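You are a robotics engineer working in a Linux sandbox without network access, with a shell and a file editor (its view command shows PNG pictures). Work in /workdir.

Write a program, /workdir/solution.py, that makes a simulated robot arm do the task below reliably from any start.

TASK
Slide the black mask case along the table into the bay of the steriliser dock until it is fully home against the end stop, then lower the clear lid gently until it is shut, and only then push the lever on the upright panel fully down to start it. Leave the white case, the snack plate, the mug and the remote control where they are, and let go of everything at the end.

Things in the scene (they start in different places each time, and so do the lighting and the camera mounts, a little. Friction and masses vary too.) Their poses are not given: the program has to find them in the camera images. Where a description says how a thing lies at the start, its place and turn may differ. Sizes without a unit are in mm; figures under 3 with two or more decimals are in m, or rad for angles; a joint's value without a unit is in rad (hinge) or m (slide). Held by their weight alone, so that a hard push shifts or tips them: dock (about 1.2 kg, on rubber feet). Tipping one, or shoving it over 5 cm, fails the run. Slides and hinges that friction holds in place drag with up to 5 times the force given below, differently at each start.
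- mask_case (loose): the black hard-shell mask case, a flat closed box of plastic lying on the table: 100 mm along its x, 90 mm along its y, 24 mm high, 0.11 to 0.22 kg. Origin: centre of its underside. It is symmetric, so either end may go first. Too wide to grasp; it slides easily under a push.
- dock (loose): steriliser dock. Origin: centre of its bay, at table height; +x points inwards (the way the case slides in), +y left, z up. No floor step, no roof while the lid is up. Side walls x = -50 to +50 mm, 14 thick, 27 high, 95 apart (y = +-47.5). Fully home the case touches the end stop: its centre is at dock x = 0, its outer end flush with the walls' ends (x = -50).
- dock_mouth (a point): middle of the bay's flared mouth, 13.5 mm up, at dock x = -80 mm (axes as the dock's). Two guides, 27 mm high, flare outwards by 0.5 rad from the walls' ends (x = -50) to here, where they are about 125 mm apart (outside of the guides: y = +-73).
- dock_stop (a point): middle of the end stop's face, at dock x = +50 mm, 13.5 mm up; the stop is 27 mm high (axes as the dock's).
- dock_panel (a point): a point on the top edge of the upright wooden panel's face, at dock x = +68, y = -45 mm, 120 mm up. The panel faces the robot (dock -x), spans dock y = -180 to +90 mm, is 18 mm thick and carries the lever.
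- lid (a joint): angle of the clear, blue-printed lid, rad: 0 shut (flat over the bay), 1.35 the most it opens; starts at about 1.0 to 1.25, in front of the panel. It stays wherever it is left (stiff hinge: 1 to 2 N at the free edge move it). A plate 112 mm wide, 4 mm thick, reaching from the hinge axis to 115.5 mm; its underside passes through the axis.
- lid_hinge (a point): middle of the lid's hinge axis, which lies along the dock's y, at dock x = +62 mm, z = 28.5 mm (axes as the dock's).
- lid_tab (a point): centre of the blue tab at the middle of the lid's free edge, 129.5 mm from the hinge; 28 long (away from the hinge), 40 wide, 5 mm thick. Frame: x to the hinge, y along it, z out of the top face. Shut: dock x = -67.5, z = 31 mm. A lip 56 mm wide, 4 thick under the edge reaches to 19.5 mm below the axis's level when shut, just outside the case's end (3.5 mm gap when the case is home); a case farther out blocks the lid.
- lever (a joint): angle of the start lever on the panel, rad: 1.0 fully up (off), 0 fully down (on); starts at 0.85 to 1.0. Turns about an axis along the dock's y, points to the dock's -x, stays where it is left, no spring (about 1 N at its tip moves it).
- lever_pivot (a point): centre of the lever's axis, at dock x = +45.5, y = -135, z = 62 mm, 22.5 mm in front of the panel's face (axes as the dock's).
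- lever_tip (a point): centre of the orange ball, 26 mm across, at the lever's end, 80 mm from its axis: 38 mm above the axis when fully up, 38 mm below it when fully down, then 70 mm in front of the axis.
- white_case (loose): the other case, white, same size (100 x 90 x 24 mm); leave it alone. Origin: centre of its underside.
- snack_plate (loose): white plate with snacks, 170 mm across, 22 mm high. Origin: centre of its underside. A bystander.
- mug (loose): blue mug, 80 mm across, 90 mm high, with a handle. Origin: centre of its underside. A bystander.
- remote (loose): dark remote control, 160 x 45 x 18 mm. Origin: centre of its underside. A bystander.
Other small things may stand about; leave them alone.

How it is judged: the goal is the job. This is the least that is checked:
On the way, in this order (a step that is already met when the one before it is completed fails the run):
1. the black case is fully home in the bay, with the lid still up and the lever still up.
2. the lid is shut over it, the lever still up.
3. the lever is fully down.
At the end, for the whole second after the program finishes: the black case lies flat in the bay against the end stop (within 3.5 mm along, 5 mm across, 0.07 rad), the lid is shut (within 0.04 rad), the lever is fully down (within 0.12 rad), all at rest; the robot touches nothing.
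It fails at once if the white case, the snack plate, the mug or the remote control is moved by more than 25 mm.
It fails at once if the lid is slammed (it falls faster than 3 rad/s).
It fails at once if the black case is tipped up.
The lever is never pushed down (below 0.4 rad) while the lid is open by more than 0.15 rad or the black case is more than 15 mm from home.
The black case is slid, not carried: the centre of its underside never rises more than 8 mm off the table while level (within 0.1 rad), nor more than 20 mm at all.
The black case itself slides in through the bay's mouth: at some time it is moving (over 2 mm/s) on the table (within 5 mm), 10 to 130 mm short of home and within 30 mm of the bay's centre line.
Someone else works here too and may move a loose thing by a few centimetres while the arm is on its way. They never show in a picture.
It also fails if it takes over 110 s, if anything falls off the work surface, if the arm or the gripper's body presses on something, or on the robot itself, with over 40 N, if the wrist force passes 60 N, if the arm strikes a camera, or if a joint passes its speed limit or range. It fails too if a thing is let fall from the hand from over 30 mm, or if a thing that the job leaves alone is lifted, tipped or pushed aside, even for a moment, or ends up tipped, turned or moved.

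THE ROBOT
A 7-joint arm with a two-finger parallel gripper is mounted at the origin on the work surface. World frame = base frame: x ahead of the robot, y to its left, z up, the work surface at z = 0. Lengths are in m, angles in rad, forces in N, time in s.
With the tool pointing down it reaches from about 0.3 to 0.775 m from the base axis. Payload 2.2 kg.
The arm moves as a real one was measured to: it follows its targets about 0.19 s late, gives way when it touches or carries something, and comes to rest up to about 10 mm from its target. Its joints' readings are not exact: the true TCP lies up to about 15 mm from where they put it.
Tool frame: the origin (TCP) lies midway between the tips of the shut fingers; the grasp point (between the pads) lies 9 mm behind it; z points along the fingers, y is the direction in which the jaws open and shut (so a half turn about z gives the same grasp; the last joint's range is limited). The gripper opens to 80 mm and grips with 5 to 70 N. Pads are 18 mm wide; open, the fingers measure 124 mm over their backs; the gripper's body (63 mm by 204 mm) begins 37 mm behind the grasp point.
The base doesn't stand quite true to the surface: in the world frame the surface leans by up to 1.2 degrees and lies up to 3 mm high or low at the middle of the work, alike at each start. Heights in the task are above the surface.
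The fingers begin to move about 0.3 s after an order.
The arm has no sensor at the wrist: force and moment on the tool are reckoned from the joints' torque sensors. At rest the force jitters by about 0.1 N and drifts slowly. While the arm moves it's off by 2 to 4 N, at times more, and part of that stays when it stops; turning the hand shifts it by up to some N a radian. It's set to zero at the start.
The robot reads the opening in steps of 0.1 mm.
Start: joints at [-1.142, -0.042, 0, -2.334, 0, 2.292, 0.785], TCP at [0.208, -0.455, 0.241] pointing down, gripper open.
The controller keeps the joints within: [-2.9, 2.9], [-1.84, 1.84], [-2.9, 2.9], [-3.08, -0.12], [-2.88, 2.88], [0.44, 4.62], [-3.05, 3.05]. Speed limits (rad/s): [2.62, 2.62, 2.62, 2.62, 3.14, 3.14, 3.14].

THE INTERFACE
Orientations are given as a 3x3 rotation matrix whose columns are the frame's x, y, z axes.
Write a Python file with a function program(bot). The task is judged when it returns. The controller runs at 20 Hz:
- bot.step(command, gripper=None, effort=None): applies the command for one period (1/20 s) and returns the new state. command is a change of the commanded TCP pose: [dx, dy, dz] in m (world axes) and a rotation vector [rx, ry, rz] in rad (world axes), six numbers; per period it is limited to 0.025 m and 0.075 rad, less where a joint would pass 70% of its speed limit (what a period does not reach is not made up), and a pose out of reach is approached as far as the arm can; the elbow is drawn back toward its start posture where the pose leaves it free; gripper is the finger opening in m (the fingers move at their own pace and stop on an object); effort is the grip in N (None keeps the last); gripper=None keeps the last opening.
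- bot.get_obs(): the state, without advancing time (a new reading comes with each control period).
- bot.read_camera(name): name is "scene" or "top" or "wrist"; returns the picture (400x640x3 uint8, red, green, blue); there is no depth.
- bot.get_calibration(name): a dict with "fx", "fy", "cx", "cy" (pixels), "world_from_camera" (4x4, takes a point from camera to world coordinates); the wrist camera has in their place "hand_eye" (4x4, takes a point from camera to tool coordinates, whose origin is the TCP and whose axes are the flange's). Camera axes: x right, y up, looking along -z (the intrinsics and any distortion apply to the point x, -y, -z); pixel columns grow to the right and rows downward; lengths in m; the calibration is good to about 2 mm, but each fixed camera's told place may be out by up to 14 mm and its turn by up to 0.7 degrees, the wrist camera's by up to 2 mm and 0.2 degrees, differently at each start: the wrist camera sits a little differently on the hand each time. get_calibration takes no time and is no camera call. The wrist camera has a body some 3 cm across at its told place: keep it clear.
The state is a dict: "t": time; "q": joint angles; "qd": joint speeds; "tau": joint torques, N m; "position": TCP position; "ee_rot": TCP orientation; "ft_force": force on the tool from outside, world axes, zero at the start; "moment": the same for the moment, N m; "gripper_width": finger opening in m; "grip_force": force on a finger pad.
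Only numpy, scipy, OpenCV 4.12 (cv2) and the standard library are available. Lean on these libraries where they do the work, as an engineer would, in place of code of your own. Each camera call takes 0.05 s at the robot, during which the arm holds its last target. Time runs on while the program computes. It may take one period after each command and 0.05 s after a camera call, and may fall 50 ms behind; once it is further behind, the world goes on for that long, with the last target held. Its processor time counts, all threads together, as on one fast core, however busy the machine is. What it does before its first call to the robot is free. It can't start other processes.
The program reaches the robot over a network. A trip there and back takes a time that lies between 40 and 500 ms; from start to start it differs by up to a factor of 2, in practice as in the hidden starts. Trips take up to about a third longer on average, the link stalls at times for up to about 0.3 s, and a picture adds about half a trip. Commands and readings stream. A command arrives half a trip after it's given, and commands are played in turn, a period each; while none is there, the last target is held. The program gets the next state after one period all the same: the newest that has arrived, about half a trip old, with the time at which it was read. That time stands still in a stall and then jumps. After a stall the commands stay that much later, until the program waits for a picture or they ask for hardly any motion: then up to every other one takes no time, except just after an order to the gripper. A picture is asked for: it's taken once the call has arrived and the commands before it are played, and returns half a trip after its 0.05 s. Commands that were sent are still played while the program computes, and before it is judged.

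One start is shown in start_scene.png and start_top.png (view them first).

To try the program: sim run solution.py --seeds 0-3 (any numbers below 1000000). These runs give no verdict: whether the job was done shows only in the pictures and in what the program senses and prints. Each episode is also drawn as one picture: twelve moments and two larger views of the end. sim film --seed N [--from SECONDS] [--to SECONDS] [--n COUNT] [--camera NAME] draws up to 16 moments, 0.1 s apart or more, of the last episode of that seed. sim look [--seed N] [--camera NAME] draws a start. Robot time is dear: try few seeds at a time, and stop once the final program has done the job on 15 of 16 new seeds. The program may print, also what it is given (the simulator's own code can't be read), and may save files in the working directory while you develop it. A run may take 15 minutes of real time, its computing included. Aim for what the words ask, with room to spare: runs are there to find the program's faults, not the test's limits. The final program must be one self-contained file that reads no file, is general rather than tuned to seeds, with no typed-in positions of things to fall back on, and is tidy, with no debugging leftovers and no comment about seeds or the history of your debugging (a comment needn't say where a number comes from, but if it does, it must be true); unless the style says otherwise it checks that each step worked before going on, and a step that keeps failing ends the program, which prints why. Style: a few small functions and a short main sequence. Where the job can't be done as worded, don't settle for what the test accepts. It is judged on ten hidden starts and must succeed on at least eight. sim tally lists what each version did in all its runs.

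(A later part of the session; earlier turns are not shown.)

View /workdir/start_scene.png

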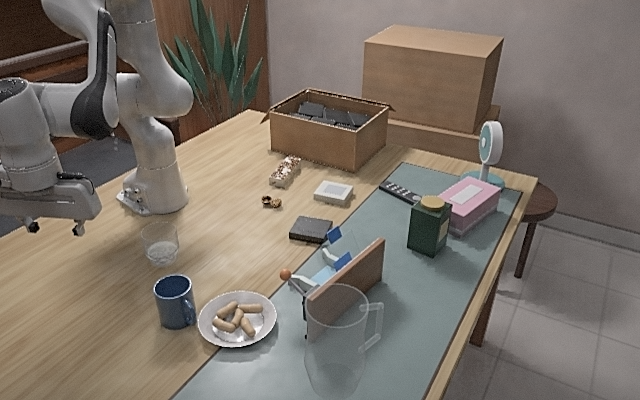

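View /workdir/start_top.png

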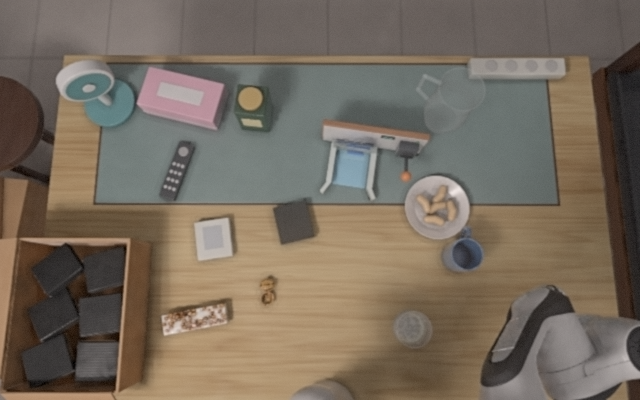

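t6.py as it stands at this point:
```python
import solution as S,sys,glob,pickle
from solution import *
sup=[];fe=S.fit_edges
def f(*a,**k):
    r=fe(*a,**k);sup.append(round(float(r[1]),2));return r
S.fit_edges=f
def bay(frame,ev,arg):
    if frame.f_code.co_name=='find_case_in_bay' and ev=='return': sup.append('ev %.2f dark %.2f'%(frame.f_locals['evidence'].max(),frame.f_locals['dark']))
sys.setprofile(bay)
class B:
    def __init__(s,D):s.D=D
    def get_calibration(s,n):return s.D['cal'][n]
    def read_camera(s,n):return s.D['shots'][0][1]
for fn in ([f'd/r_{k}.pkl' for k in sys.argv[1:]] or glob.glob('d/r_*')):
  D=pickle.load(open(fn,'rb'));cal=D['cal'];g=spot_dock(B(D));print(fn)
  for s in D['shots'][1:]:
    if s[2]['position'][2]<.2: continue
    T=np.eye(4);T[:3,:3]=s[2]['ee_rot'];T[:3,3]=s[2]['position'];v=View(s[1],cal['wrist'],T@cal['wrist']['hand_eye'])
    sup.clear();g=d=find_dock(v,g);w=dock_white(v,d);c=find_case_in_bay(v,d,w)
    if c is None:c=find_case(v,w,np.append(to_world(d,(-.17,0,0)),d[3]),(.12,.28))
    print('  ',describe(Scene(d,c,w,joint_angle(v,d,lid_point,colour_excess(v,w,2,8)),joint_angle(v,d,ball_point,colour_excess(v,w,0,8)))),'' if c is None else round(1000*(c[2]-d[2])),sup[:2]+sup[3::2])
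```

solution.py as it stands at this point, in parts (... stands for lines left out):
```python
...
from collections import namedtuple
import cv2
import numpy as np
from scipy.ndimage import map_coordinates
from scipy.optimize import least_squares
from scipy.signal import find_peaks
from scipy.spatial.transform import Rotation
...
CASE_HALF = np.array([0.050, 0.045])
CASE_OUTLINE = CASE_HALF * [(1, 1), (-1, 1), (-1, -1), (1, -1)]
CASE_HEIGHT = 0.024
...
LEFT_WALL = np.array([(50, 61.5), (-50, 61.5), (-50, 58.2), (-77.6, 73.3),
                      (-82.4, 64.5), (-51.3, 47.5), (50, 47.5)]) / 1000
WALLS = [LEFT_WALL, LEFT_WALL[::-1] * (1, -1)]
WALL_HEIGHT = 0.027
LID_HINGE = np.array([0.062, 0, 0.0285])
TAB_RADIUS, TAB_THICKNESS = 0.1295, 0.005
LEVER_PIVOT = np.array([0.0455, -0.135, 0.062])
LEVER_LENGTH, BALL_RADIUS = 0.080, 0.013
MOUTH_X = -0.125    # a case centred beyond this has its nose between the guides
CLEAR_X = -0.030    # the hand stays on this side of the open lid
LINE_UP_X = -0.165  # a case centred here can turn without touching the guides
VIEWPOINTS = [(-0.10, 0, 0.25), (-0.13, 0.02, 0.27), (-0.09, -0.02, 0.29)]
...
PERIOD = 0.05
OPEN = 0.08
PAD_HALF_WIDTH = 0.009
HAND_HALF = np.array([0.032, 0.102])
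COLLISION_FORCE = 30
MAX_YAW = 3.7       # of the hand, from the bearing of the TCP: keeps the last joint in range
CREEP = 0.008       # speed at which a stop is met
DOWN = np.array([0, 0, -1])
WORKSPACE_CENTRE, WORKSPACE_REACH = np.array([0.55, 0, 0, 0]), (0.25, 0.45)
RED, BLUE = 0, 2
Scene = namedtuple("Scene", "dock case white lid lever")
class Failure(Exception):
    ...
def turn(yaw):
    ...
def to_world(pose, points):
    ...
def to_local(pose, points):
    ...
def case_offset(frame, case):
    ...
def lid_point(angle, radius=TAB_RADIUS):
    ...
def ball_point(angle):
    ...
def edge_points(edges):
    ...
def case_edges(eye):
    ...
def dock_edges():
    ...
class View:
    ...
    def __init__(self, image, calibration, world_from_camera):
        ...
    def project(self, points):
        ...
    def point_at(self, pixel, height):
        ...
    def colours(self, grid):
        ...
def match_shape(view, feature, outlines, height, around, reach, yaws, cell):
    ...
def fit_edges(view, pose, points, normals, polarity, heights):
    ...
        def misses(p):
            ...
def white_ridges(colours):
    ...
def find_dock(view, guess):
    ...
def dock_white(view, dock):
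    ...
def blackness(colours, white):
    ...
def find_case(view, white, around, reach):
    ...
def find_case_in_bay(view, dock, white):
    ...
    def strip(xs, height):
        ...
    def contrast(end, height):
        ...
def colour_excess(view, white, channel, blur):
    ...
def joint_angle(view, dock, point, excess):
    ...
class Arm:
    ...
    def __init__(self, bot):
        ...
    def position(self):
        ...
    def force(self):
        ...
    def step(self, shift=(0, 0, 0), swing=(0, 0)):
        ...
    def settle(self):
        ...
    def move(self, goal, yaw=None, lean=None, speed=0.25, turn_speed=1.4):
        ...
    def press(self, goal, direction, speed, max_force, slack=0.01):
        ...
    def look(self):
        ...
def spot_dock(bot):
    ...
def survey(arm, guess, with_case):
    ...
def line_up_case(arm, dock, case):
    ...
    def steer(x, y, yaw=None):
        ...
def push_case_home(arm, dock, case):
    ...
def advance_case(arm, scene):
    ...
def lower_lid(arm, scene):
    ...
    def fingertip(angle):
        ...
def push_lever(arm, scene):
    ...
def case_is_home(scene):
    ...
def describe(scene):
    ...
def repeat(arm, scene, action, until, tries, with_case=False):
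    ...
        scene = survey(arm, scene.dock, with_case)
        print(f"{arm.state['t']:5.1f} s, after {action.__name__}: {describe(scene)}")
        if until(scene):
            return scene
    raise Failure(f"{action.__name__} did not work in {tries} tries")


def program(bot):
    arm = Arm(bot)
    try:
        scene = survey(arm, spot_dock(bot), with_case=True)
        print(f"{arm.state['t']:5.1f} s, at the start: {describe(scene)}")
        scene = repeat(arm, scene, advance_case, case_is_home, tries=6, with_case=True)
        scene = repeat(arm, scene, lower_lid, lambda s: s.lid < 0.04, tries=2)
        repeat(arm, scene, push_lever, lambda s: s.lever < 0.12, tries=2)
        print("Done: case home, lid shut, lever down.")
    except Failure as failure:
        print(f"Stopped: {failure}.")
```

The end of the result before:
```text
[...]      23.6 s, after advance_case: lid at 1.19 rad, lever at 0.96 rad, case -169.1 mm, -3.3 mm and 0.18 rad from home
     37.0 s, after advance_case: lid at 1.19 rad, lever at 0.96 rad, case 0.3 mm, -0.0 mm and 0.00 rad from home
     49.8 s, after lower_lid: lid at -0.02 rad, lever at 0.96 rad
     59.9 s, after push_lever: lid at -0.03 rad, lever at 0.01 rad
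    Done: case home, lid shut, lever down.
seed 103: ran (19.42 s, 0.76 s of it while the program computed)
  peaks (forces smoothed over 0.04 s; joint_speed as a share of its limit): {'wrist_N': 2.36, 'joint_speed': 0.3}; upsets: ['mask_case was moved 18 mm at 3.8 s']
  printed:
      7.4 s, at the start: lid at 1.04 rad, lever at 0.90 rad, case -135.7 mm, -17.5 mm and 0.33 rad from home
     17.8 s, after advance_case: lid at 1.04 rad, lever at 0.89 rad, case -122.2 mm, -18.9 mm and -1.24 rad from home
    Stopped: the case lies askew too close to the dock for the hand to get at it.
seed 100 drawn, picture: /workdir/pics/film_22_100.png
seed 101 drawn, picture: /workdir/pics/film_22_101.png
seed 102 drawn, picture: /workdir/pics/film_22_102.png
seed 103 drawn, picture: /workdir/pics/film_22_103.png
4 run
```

```bash
cd /workdir; python3 - <<'E'
s=open('solution.py').read()
s=s[:s.index('def program')]+'''
def program(bot):
    arm=Arm(bot);sc=survey(arm,spot_dock(bot),True)
    arm.move(to_world(sc.case,(0,0,.11)));arm.look();sc=survey(arm,sc.dock,True)
'''
open('dev.py','w').write(s+open('wrap.py').read())
E
sim run dev.py --seeds 100-103 | grep -E "id|seed.*ran"; python3 t6.py; python3 - <<'E'
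import pickle,glob,os,numpy as np,cv2
fs=sorted(glob.glob('d/r_*'),key=os.path.getmtime)[-4:];R=[]
for f in fs:
  D=pickle.load(open(f,'rb'));R.append(np.hstack([s[1][...,::-1] for s in D['shots'][1:4]]))
cv2.imwrite('m.png',np.vstack(R));print(fs)
for p,o in D['log'][95:150:2]:print(round(o['t'],2),np.round(o['qd'],3),np.round(o['position']-p,4))
E
```

View /workdir/m.png

```text
seed 100: ran (12.63 s, 0.39 s of it while the program computed)
    id 464995
seed 101: ran (14.31 s, 0.72 s of it while the program computed)
    id 275812
seed 102: ran (13.02 s, 0.55 s of it while the program computed)
    id 642748
seed 103: ran (14.17 s, 0.67 s of it while the program computed)
    id 466840
d/r_642748.pkl
   lid at 1.19 rad, lever at 0.96 rad, case -194.6 mm, -93.3 mm and -1.49 rad from home 3 [0.86, 'ev 0.04 dark 0.00', 0.69, 0.7]
   lid at 1.19 rad, lever at 0.96 rad, case -198.6 mm, -102.8 mm and 0.07 rad from home -6 [0.85, 'ev 0.03 dark 0.00', 0.76, 0.71]
d/r_464995.pkl
   lid at 1.15 rad, lever at 0.88 rad, case -193.8 mm, -60.1 mm and 0.25 rad from home 10 [0.8, 'ev 0.02 dark 0.01', 0.72, 0.66]
   lid at 1.14 rad, lever at 0.88 rad, case -201.1 mm, -68.0 mm and -1.32 rad from home -9 [0.8, 'ev 0.02 dark 0.00', 0.6, 0.62]
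d/r_921598.pkl
   lid at 1.22 rad, lever at 0.88 rad, case -166.8 mm, -40.0 mm and -0.53 rad from home -6 [0.77, 'ev 0.03 dark 0.00', 0.96, 0.26]
d/r_466840.pkl
   lid at 1.04 rad, lever at 0.90 rad, case -135.7 mm, -17.5 mm and 0.33 rad from home 10 [1.0, 'ev 0.02 dark 0.00', 0.6, 0.47]
   lid at 1.04 rad, lever at 0.89 rad  [0.99, 'ev 0.02 dark 0.00', 0.44, 0.53]
   lid at 1.04 rad, lever at 0.89 rad, case -137.1 mm, -17.6 mm and 0.33 rad from home 15 [1.0, 'ev 0.02 dark 0.00', 0.63, 0.56]
d/r_455736.pkl
   lid at 1.13 rad, lever at 0.99 rad, case -181.1 mm, 164.7 mm and 0.37 rad from home -12 [0.81, 'ev 0.03 dark 0.00', 0.95, 0.49]
   lid at 1.13 rad, lever at 0.99 rad, case -155.8 mm, 1.9 mm and -0.02 rad from home -7 [0.79, 'ev 0.03 dark 0.00', 0.81, 0.4]
   lid at 1.13 rad, lever at 0.99 rad, case 0.0 mm, 0.0 mm and 0.00 rad from home 0 [0.93, 'ev 0.44 dark 0.99']
   lid at -0.04 rad, lever at 0.99 rad  [0.96, 'ev 0.15 dark 0.19', 0.36, 0.0]
   lid at -0.03 rad, lever at 0.99 rad  [0.96, 'ev 0.14 dark 0.18', 0.53, 0.32]
   lid at -0.05 rad, lever at 0.98 rad  [0.96, 'ev 0.14 dark 0.17', 0.21, 0.21]
d/r_347554.pkl
   lid at 1.00 rad, lever at 0.88 rad, case -175.0 mm, -103.6 mm and 0.49 rad from home -5 [1.0, 'ev 0.03 dark 0.00', 0.97, 0.21]
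   lid at 1.00 rad, lever at 0.95 rad, case -165.2 mm, -4.0 mm and 0.05 rad from home -6 [0.99, 'ev 0.04 dark 0.00', 0.93, 0.45]
   lid at nan rad, lever at 0.95 rad, case -1.2 mm, 0.0 mm and 0.00 rad from home 0 [0.99, 'ev 0.26 dark 0.93']
   lid at -0.04 rad, lever at 0.95 rad  [0.96, 'ev 0.10 dark 0.14', 0.27, 0.3]
   lid at -0.03 rad, lever at 0.02 rad  [0.95, 'ev 0.13 dark 0.14', 0.28, 0.31]
d/r_873448.pkl
   lid at 1.02 rad, lever at 0.88 rad, case -157.4 mm, 142.6 mm and -0.53 rad from home -11 [0.82, 'ev 0.04 dark 0.00', 0.95, 0.45]
   lid at 1.01 rad, lever at 0.87 rad, case -163.1 mm, 2.9 mm and -0.07 rad from home -7 [0.79, 'ev 0.06 dark 0.00', 0.95, 0.65]
   lid at 1.01 rad, lever at 0.87 rad, case -1.0 mm, -0.0 mm and 0.00 rad from home 0 [0.97, 'ev 0.40 dark 0.95']
   lid at -0.02 rad, lever at 0.87 rad, case -0.5 mm, 0.0 mm and 0.00 rad from home 0 [0.97, 'ev 0.17 dark 0.22']
   lid at -0.03 rad, lever at 0.01 rad, case -0.2 mm, -0.0 mm and 0.00 rad from home 0 [0.97, 'ev 0.18 dark 0.22']
d/r_135666.pkl
   lid at 1.18 rad, lever at 0.84 rad, case -161.2 mm, -60.7 mm and -0.07 rad from home -8 [0.93, 'ev 0.04 dark 0.00', 1.0, 0.47]
   lid at 1.18 rad, lever at 0.84 rad, case -168.1 mm, -1.3 mm and 0.10 rad from home -7 [0.95, 'ev 0.03 dark 0.00', 1.0, 0.46]
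   lid at 1.18 rad, lever at 0.84 rad, case 1.8 mm, 0.0 mm and 0.00 rad from home 0 [0.99, 'ev 0.48 dark 0.94']
   lid at -0.04 rad, lever at 0.84 rad, case 0.0 mm, 0.0 mm and 0.00 rad from home 0 [0.96, 'ev 0.12 dark 0.27']
   lid at -0.04 rad, lever at -0.01 rad, case 0.0 mm, 0.0 mm and 0.00 rad from home 0 [0.96, 'ev 0.14 dark 0.27']
d/r_275812.pkl
   lid at 1.12 rad, lever at 1.00 rad, case -145.0 mm, 172.3 mm and -0.10 rad from home -13 [0.79, 'ev 0.02 dark 0.00', 0.95, 0.46]
   lid at 1.11 rad, lever at 0.99 rad, case -145.9 mm, 173.1 mm and -0.09 rad from home -14 [0.82, 'ev 0.02 dark 0.00', 0.82, 0.41]
d/r_595251.pkl
   lid at 1.18 rad, lever at 0.86 rad, case -186.3 mm, -167.8 mm and -0.62 rad from home -12 [0.78, 'ev 0.02 dark 0.00', 0.88, 0.67]
   lid at 1.18 rad, lever at 0.88 rad, case -155.7 mm, -2.6 mm and -0.04 rad from home -8 [0.79, 'ev 0.03 dark 0.00', 0.82, 0.61]
['d/r_275812.pkl', 'd/r_642748.pkl', 'd/r_466840.pkl', 'd/r_464995.pkl']
5.01 [ 0.086  0.084 -0.     0.1   -0.    -0.018 -0.324] [-0.0092 -0.0089 -0.0003]
5.09 [ 0.072  0.071  0.001  0.085  0.    -0.018 -0.269] [-0.0072 -0.006  -0.0004]
5.2 [ 0.054  0.054 -0.     0.067  0.001 -0.014 -0.193] [-0.0048 -0.0025 -0.0004]
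5.3 [ 0.038  0.038 -0.     0.044 -0.    -0.01  -0.122] [-0.0031 -0.0001 -0.0005]
5.4 [ 0.036  0.023 -0.016  0.024  0.    -0.006 -0.058] [-0.0022  0.0014 -0.0006]
5.51 [ 0.039  0.008 -0.039  0.009 -0.001 -0.003 -0.027] [-0.0017  0.0019 -0.0007]
5.61 [ 0.039  0.002 -0.045  0.001  0.    -0.001 -0.016] [-0.0016  0.0017 -0.0008]
5.71 [ 0.04  -0.    -0.043 -0.    -0.    -0.001 -0.006] [-0.0016  0.0015 -0.0008]
5.81 [ 0.041  0.001 -0.042  0.    -0.002  0.    -0.002] [-0.0016  0.0014 -0.0007]
5.89 [ 0.041  0.001 -0.04   0.001  0.001 -0.001 -0.   ] [-0.0016  0.0014 -0.0007]
6.0 [ 0.039 -0.001 -0.039 -0.002 -0.     0.001  0.001] [-0.0016  0.0014 -0.0007]
6.09 [ 0.038 -0.    -0.037 -0.     0.    -0.     0.   ] [-0.0016  0.0015 -0.0007]
6.19 [ 0.036 -0.    -0.036 -0.    -0.001 -0.001 -0.   ] [-0.0016  0.0015 -0.0007]
6.31 [ 0.034 -0.    -0.035 -0.001 -0.001  0.     0.001] [-0.0016  0.0015 -0.0007]
6.4 [ 0.034 -0.    -0.033 -0.    -0.001 -0.001  0.001] [-0.0016  0.0015 -0.0007]
6.5 [ 0.033 -0.    -0.033  0.     0.    -0.    -0.   ] [-0.0016  0.0015 -0.0007]
6.61 [ 0.031 -0.    -0.031 -0.001 -0.001  0.     0.   ] [-0.0016  0.0015 -0.0007]
6.7 [ 0.03  -0.001 -0.03   0.001  0.     0.    -0.   ] [-0.0016  0.0015 -0.0007]
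6.81 [ 0.029 -0.    -0.03  -0.     0.     0.001 -0.   ] [-0.0016  0.0015 -0.0007]
6.91 [ 0.028  0.    -0.028  0.001  0.001 -0.001 -0.   ] [-0.0016  0.0015 -0.0007]
7.01 [ 0.027  0.    -0.027  0.    -0.     0.001  0.001] [-0.0016  0.0015 -0.0007]
7.11 [ 0.025 -0.    -0.027 -0.    -0.001 -0.     0.   ] [-0.0016  0.0015 -0.0007]
7.67 [ 0.001  0.    -0.003 -0.001 -0.     0.     0.   ] [0.0004 0.0032 0.0025]
7.77 [ 0.001  0.001 -0.001 -0.    -0.    -0.     0.   ] [0.0059 0.0078 0.0119]
7.88 [ 0.005  0.003 -0.01   0.     0.     0.001 -0.006] [0.0144 0.0148 0.0264]
7.97 [ 0.002  0.031 -0.036 -0.011 -0.     0.    -0.036] [0.0249 0.0227 0.0436]
8.07 [-0.     0.037 -0.082 -0.116 -0.001 -0.001 -0.083] [0.0338 0.0294 0.0589]
8.18 [-0.001  0.048 -0.132 -0.303  0.001  0.298 -0.134] [0.039  0.0335 0.0682]
```

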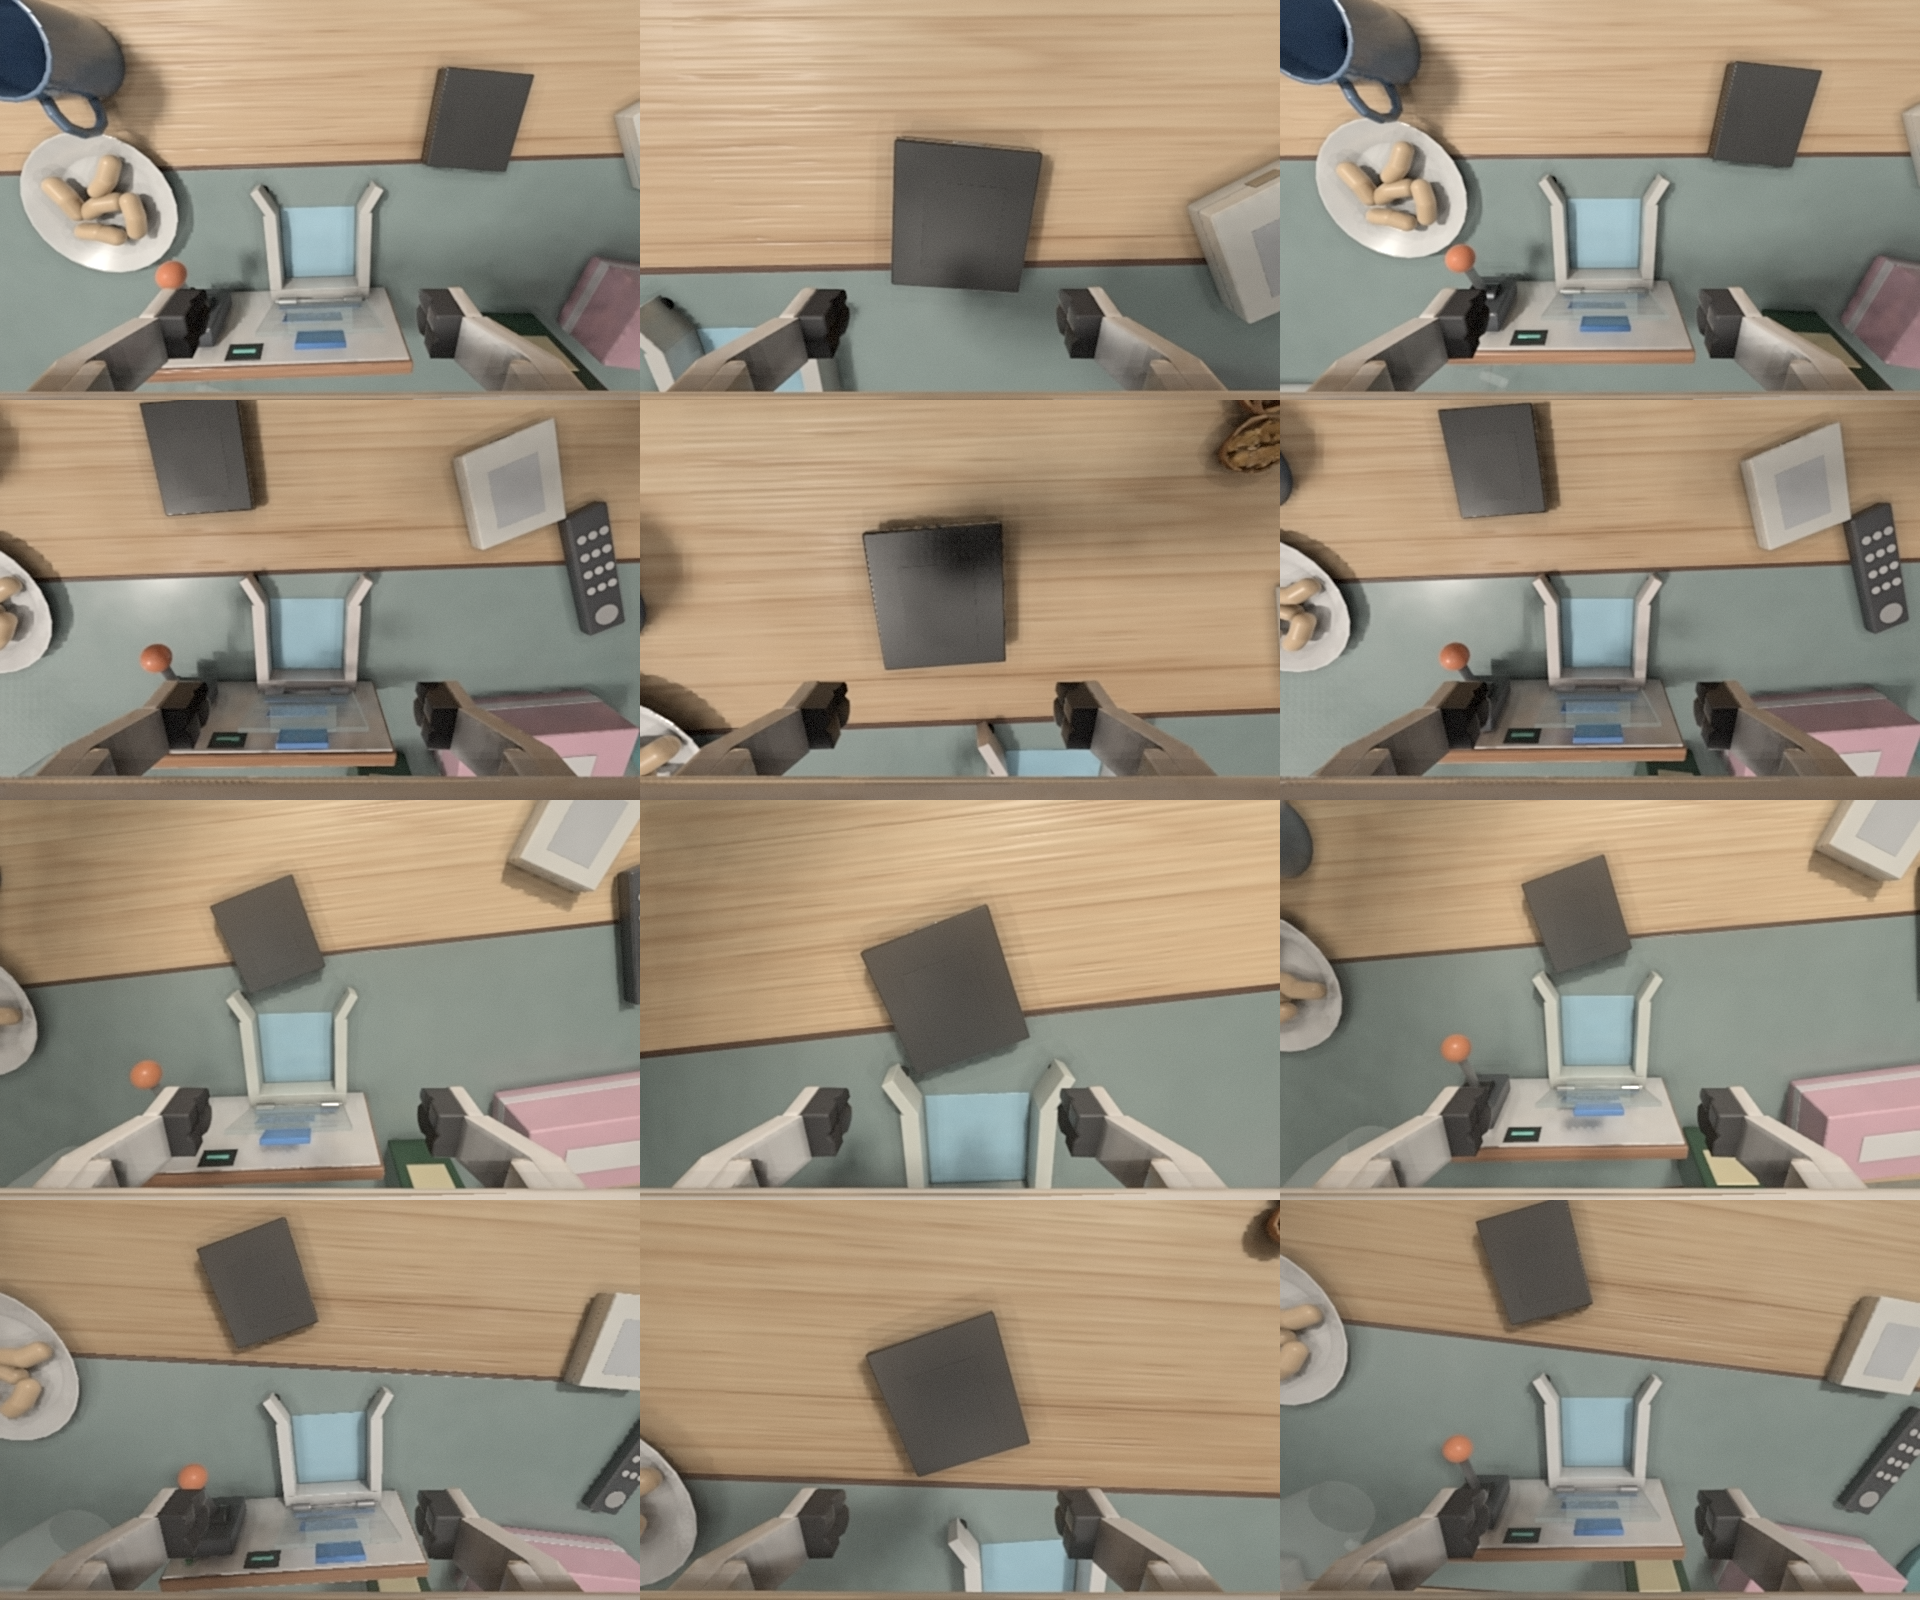

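```bash
cd /workdir; cat > t7.py <<'E'
import solution as S,pickle
from solution import *
np.set_printoptions(precision=4,suppress=True)
rec=[];fe=S.fit_edges
def f(v,p,pts,*a,**k):
    r=fe(v,p,pts,*a,**k);rec.append((p,pts,*r));return r
S.fit_edges=f
R=[]
for k,i,g in(('464995',1,None),('464995',3,None),('466840',1,None),('642748',1,None)):
    D=pickle.load(open(f'd/r_{k}.pkl','rb'));cal=D['cal'];s=D['shots'][i]
    class B:
        get_calibration=lambda n:cal[n]
        read_camera=lambda n:D['shots'][0][1]
    T=np.eye(4);T[:3,:3]=s[2]['ee_rot'];T[:3,3]=s[2]['position'];v=View(s[1],cal['wrist'],T@cal['wrist']['hand_eye'])
    d=find_dock(v,spot_dock(B));w=dock_white(v,d);rec.clear();find_case(v,w,np.append(to_world(d,(-.17,0,0)),d[3]),(.12,.28))
    im=cv2.resize(s[1][...,::-1],None,fx=5,fy=5,interpolation=cv2.INTER_CUBIC)
    for pose,pts,col in((rec[0][0],rec[0][1],(255,0,0)),(rec[1][2],rec[1][1],(0,255,0)),(rec[3][2],rec[3][1],(0,0,255))):
        for q in v.project(to_world(pose,pts)):cv2.circle(im,tuple((q*5+2).astype(int)),1,col,-1)
    print(k,d,[(r[2],round(r[3],2)) for r in rec],rec[0][0])
    c=v.project(rec[0][0][:3]+(0,0,.024))*5;R.append(cv2.getRectSubPix(im,(760,760),tuple(map(float,c))))
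cv2.imwrite('m.png',np.vstack([np.hstack(R[:2]),np.hstack(R[2:])]))
E
python3 t7.py
```

View /workdir/m.png

```text
464995 [0.6337 0.0136 0.0103 0.1215] [(array([ 0.4486, -0.0695,  0.0202,  0.3756]), np.float64(0.72)), (array([ 0.4486, -0.0695,  0.0201,  0.3758]), np.float64(0.72)), (array([ 0.4427, -0.0763,  0.004 ,  1.9178]), np.float64(0.32)), (array([ 0.442 , -0.0783, -0.0001,  1.9441]), np.float64(0.66))] [ 0.4454 -0.0698  0.0103  0.2815]
464995 [0.6339 0.0134 0.0103 0.1193] [(array([ 0.4503, -0.0687,  0.0239,  0.3728]), np.float64(0.63)), (array([ 0.4504, -0.0687,  0.0241,  0.3727]), np.float64(0.6)), (array([ 0.4422, -0.0781,  0.001 ,  1.9421]), np.float64(0.62)), (array([ 0.4422, -0.0781,  0.001 ,  1.942 ]), np.float64(0.62))] [ 0.4454 -0.0696  0.0103  0.2793]
466840 [ 0.6462 -0.0189  0.0099 -0.0759] [(array([ 0.5095, -0.026 ,  0.0201,  0.2499]), np.float64(0.6)), (array([ 0.5095, -0.026 ,  0.0201,  0.2494]), np.float64(0.6)), (array([ 0.517 , -0.0308, -0.0051,  1.824 ]), np.float64(0.42)), (array([ 0.5233, -0.0292, -0.0051,  1.8275]), np.float64(0.47))] [ 0.511  -0.0297  0.0099  0.2441]
642748 [ 0.6095  0.0417  0.0072 -0.0313] [(array([ 0.4072, -0.0498,  0.0118,  0.0437]), np.float64(0.68)), (array([ 0.4073, -0.0499,  0.0116,  0.0423]), np.float64(0.69)), (array([ 0.4121, -0.0455,  0.0101,  1.6165]), np.float64(0.71)), (array([ 0.4121, -0.0455,  0.0104,  1.6163]), np.float64(0.7))] [ 0.4064 -0.054   0.0072  0.0487]
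```

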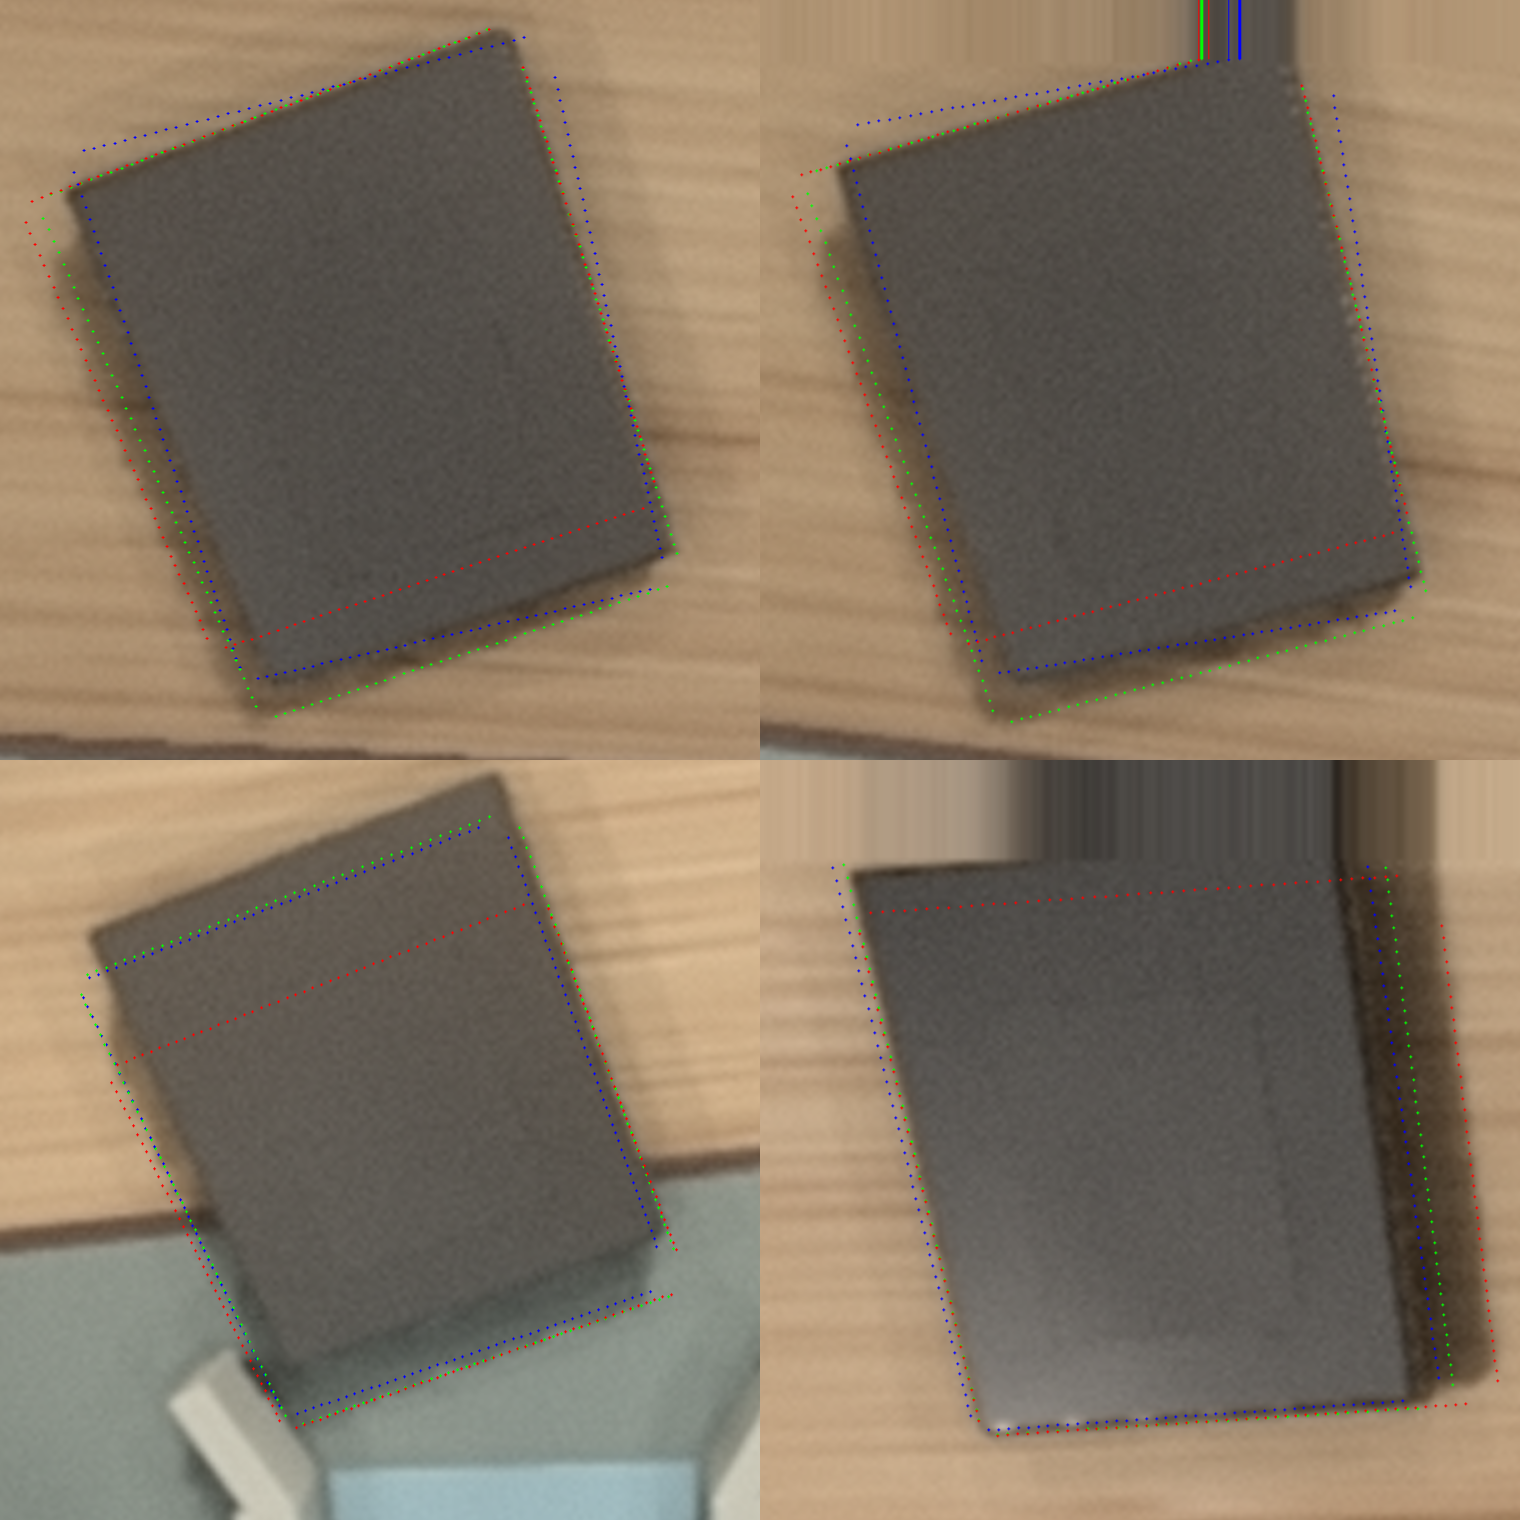

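```bash
cd /workdir; cat > t8.py <<'E'
import solution as S,pickle
from solution import *
np.set_printoptions(precision=3,suppress=True)
R=[]
for k,i,c in(('464995',1,(255,85)),('466840',1,(268,135)),('466840',2,(305,190)),('642748',1,(195,65)),('642748',2,(295,195)),('275812',2,(325,215)),('135666',3,(320,100)),('873448',3,(320,100))):
    D=pickle.load(open(f'd/r_{k}.pkl','rb'));im=D['shots'][i][1]
    I=cv2.GaussianBlur(im.astype(np.float32),(0,0),.7)+8;L=np.log(I);ch=np.dstack([L[...,0]-L[...,1],L[...,2]-L[...,1]])
    c0=np.median(ch[c[1]-25:c[1]+25,c[0]-25:c[0]+25].reshape(-1,2),0);print(c0)
    t=np.hypot(*(cv2.GaussianBlur(ch,(0,0),.7)-c0).transpose(2,0,1))
    a=cv2.getRectSubPix(im[...,::-1].copy(),(200,200),c);b=cv2.getRectSubPix(cv2.cvtColor((t/.25*255).clip(0,255).astype(np.uint8),cv2.COLOR_GRAY2BGR),(200,200),c)
    R.append(cv2.resize(np.vstack([a,b]),None,fx=2.2,fy=2.2))
cv2.imwrite('m.png',np.vstack([np.hstack(R[:4]),np.hstack(R[4:])]))
E
python3 t8.py
```

View /workdir/m.png

```text
[ 0.047 -0.061]
[ 0.057 -0.081]
[ 0.046 -0.069]
[ 0.033 -0.041]
[ 0.033 -0.041]
[ 0.024 -0.041]
[ 0.022 -0.036]
[ 0.036 -0.039]
```

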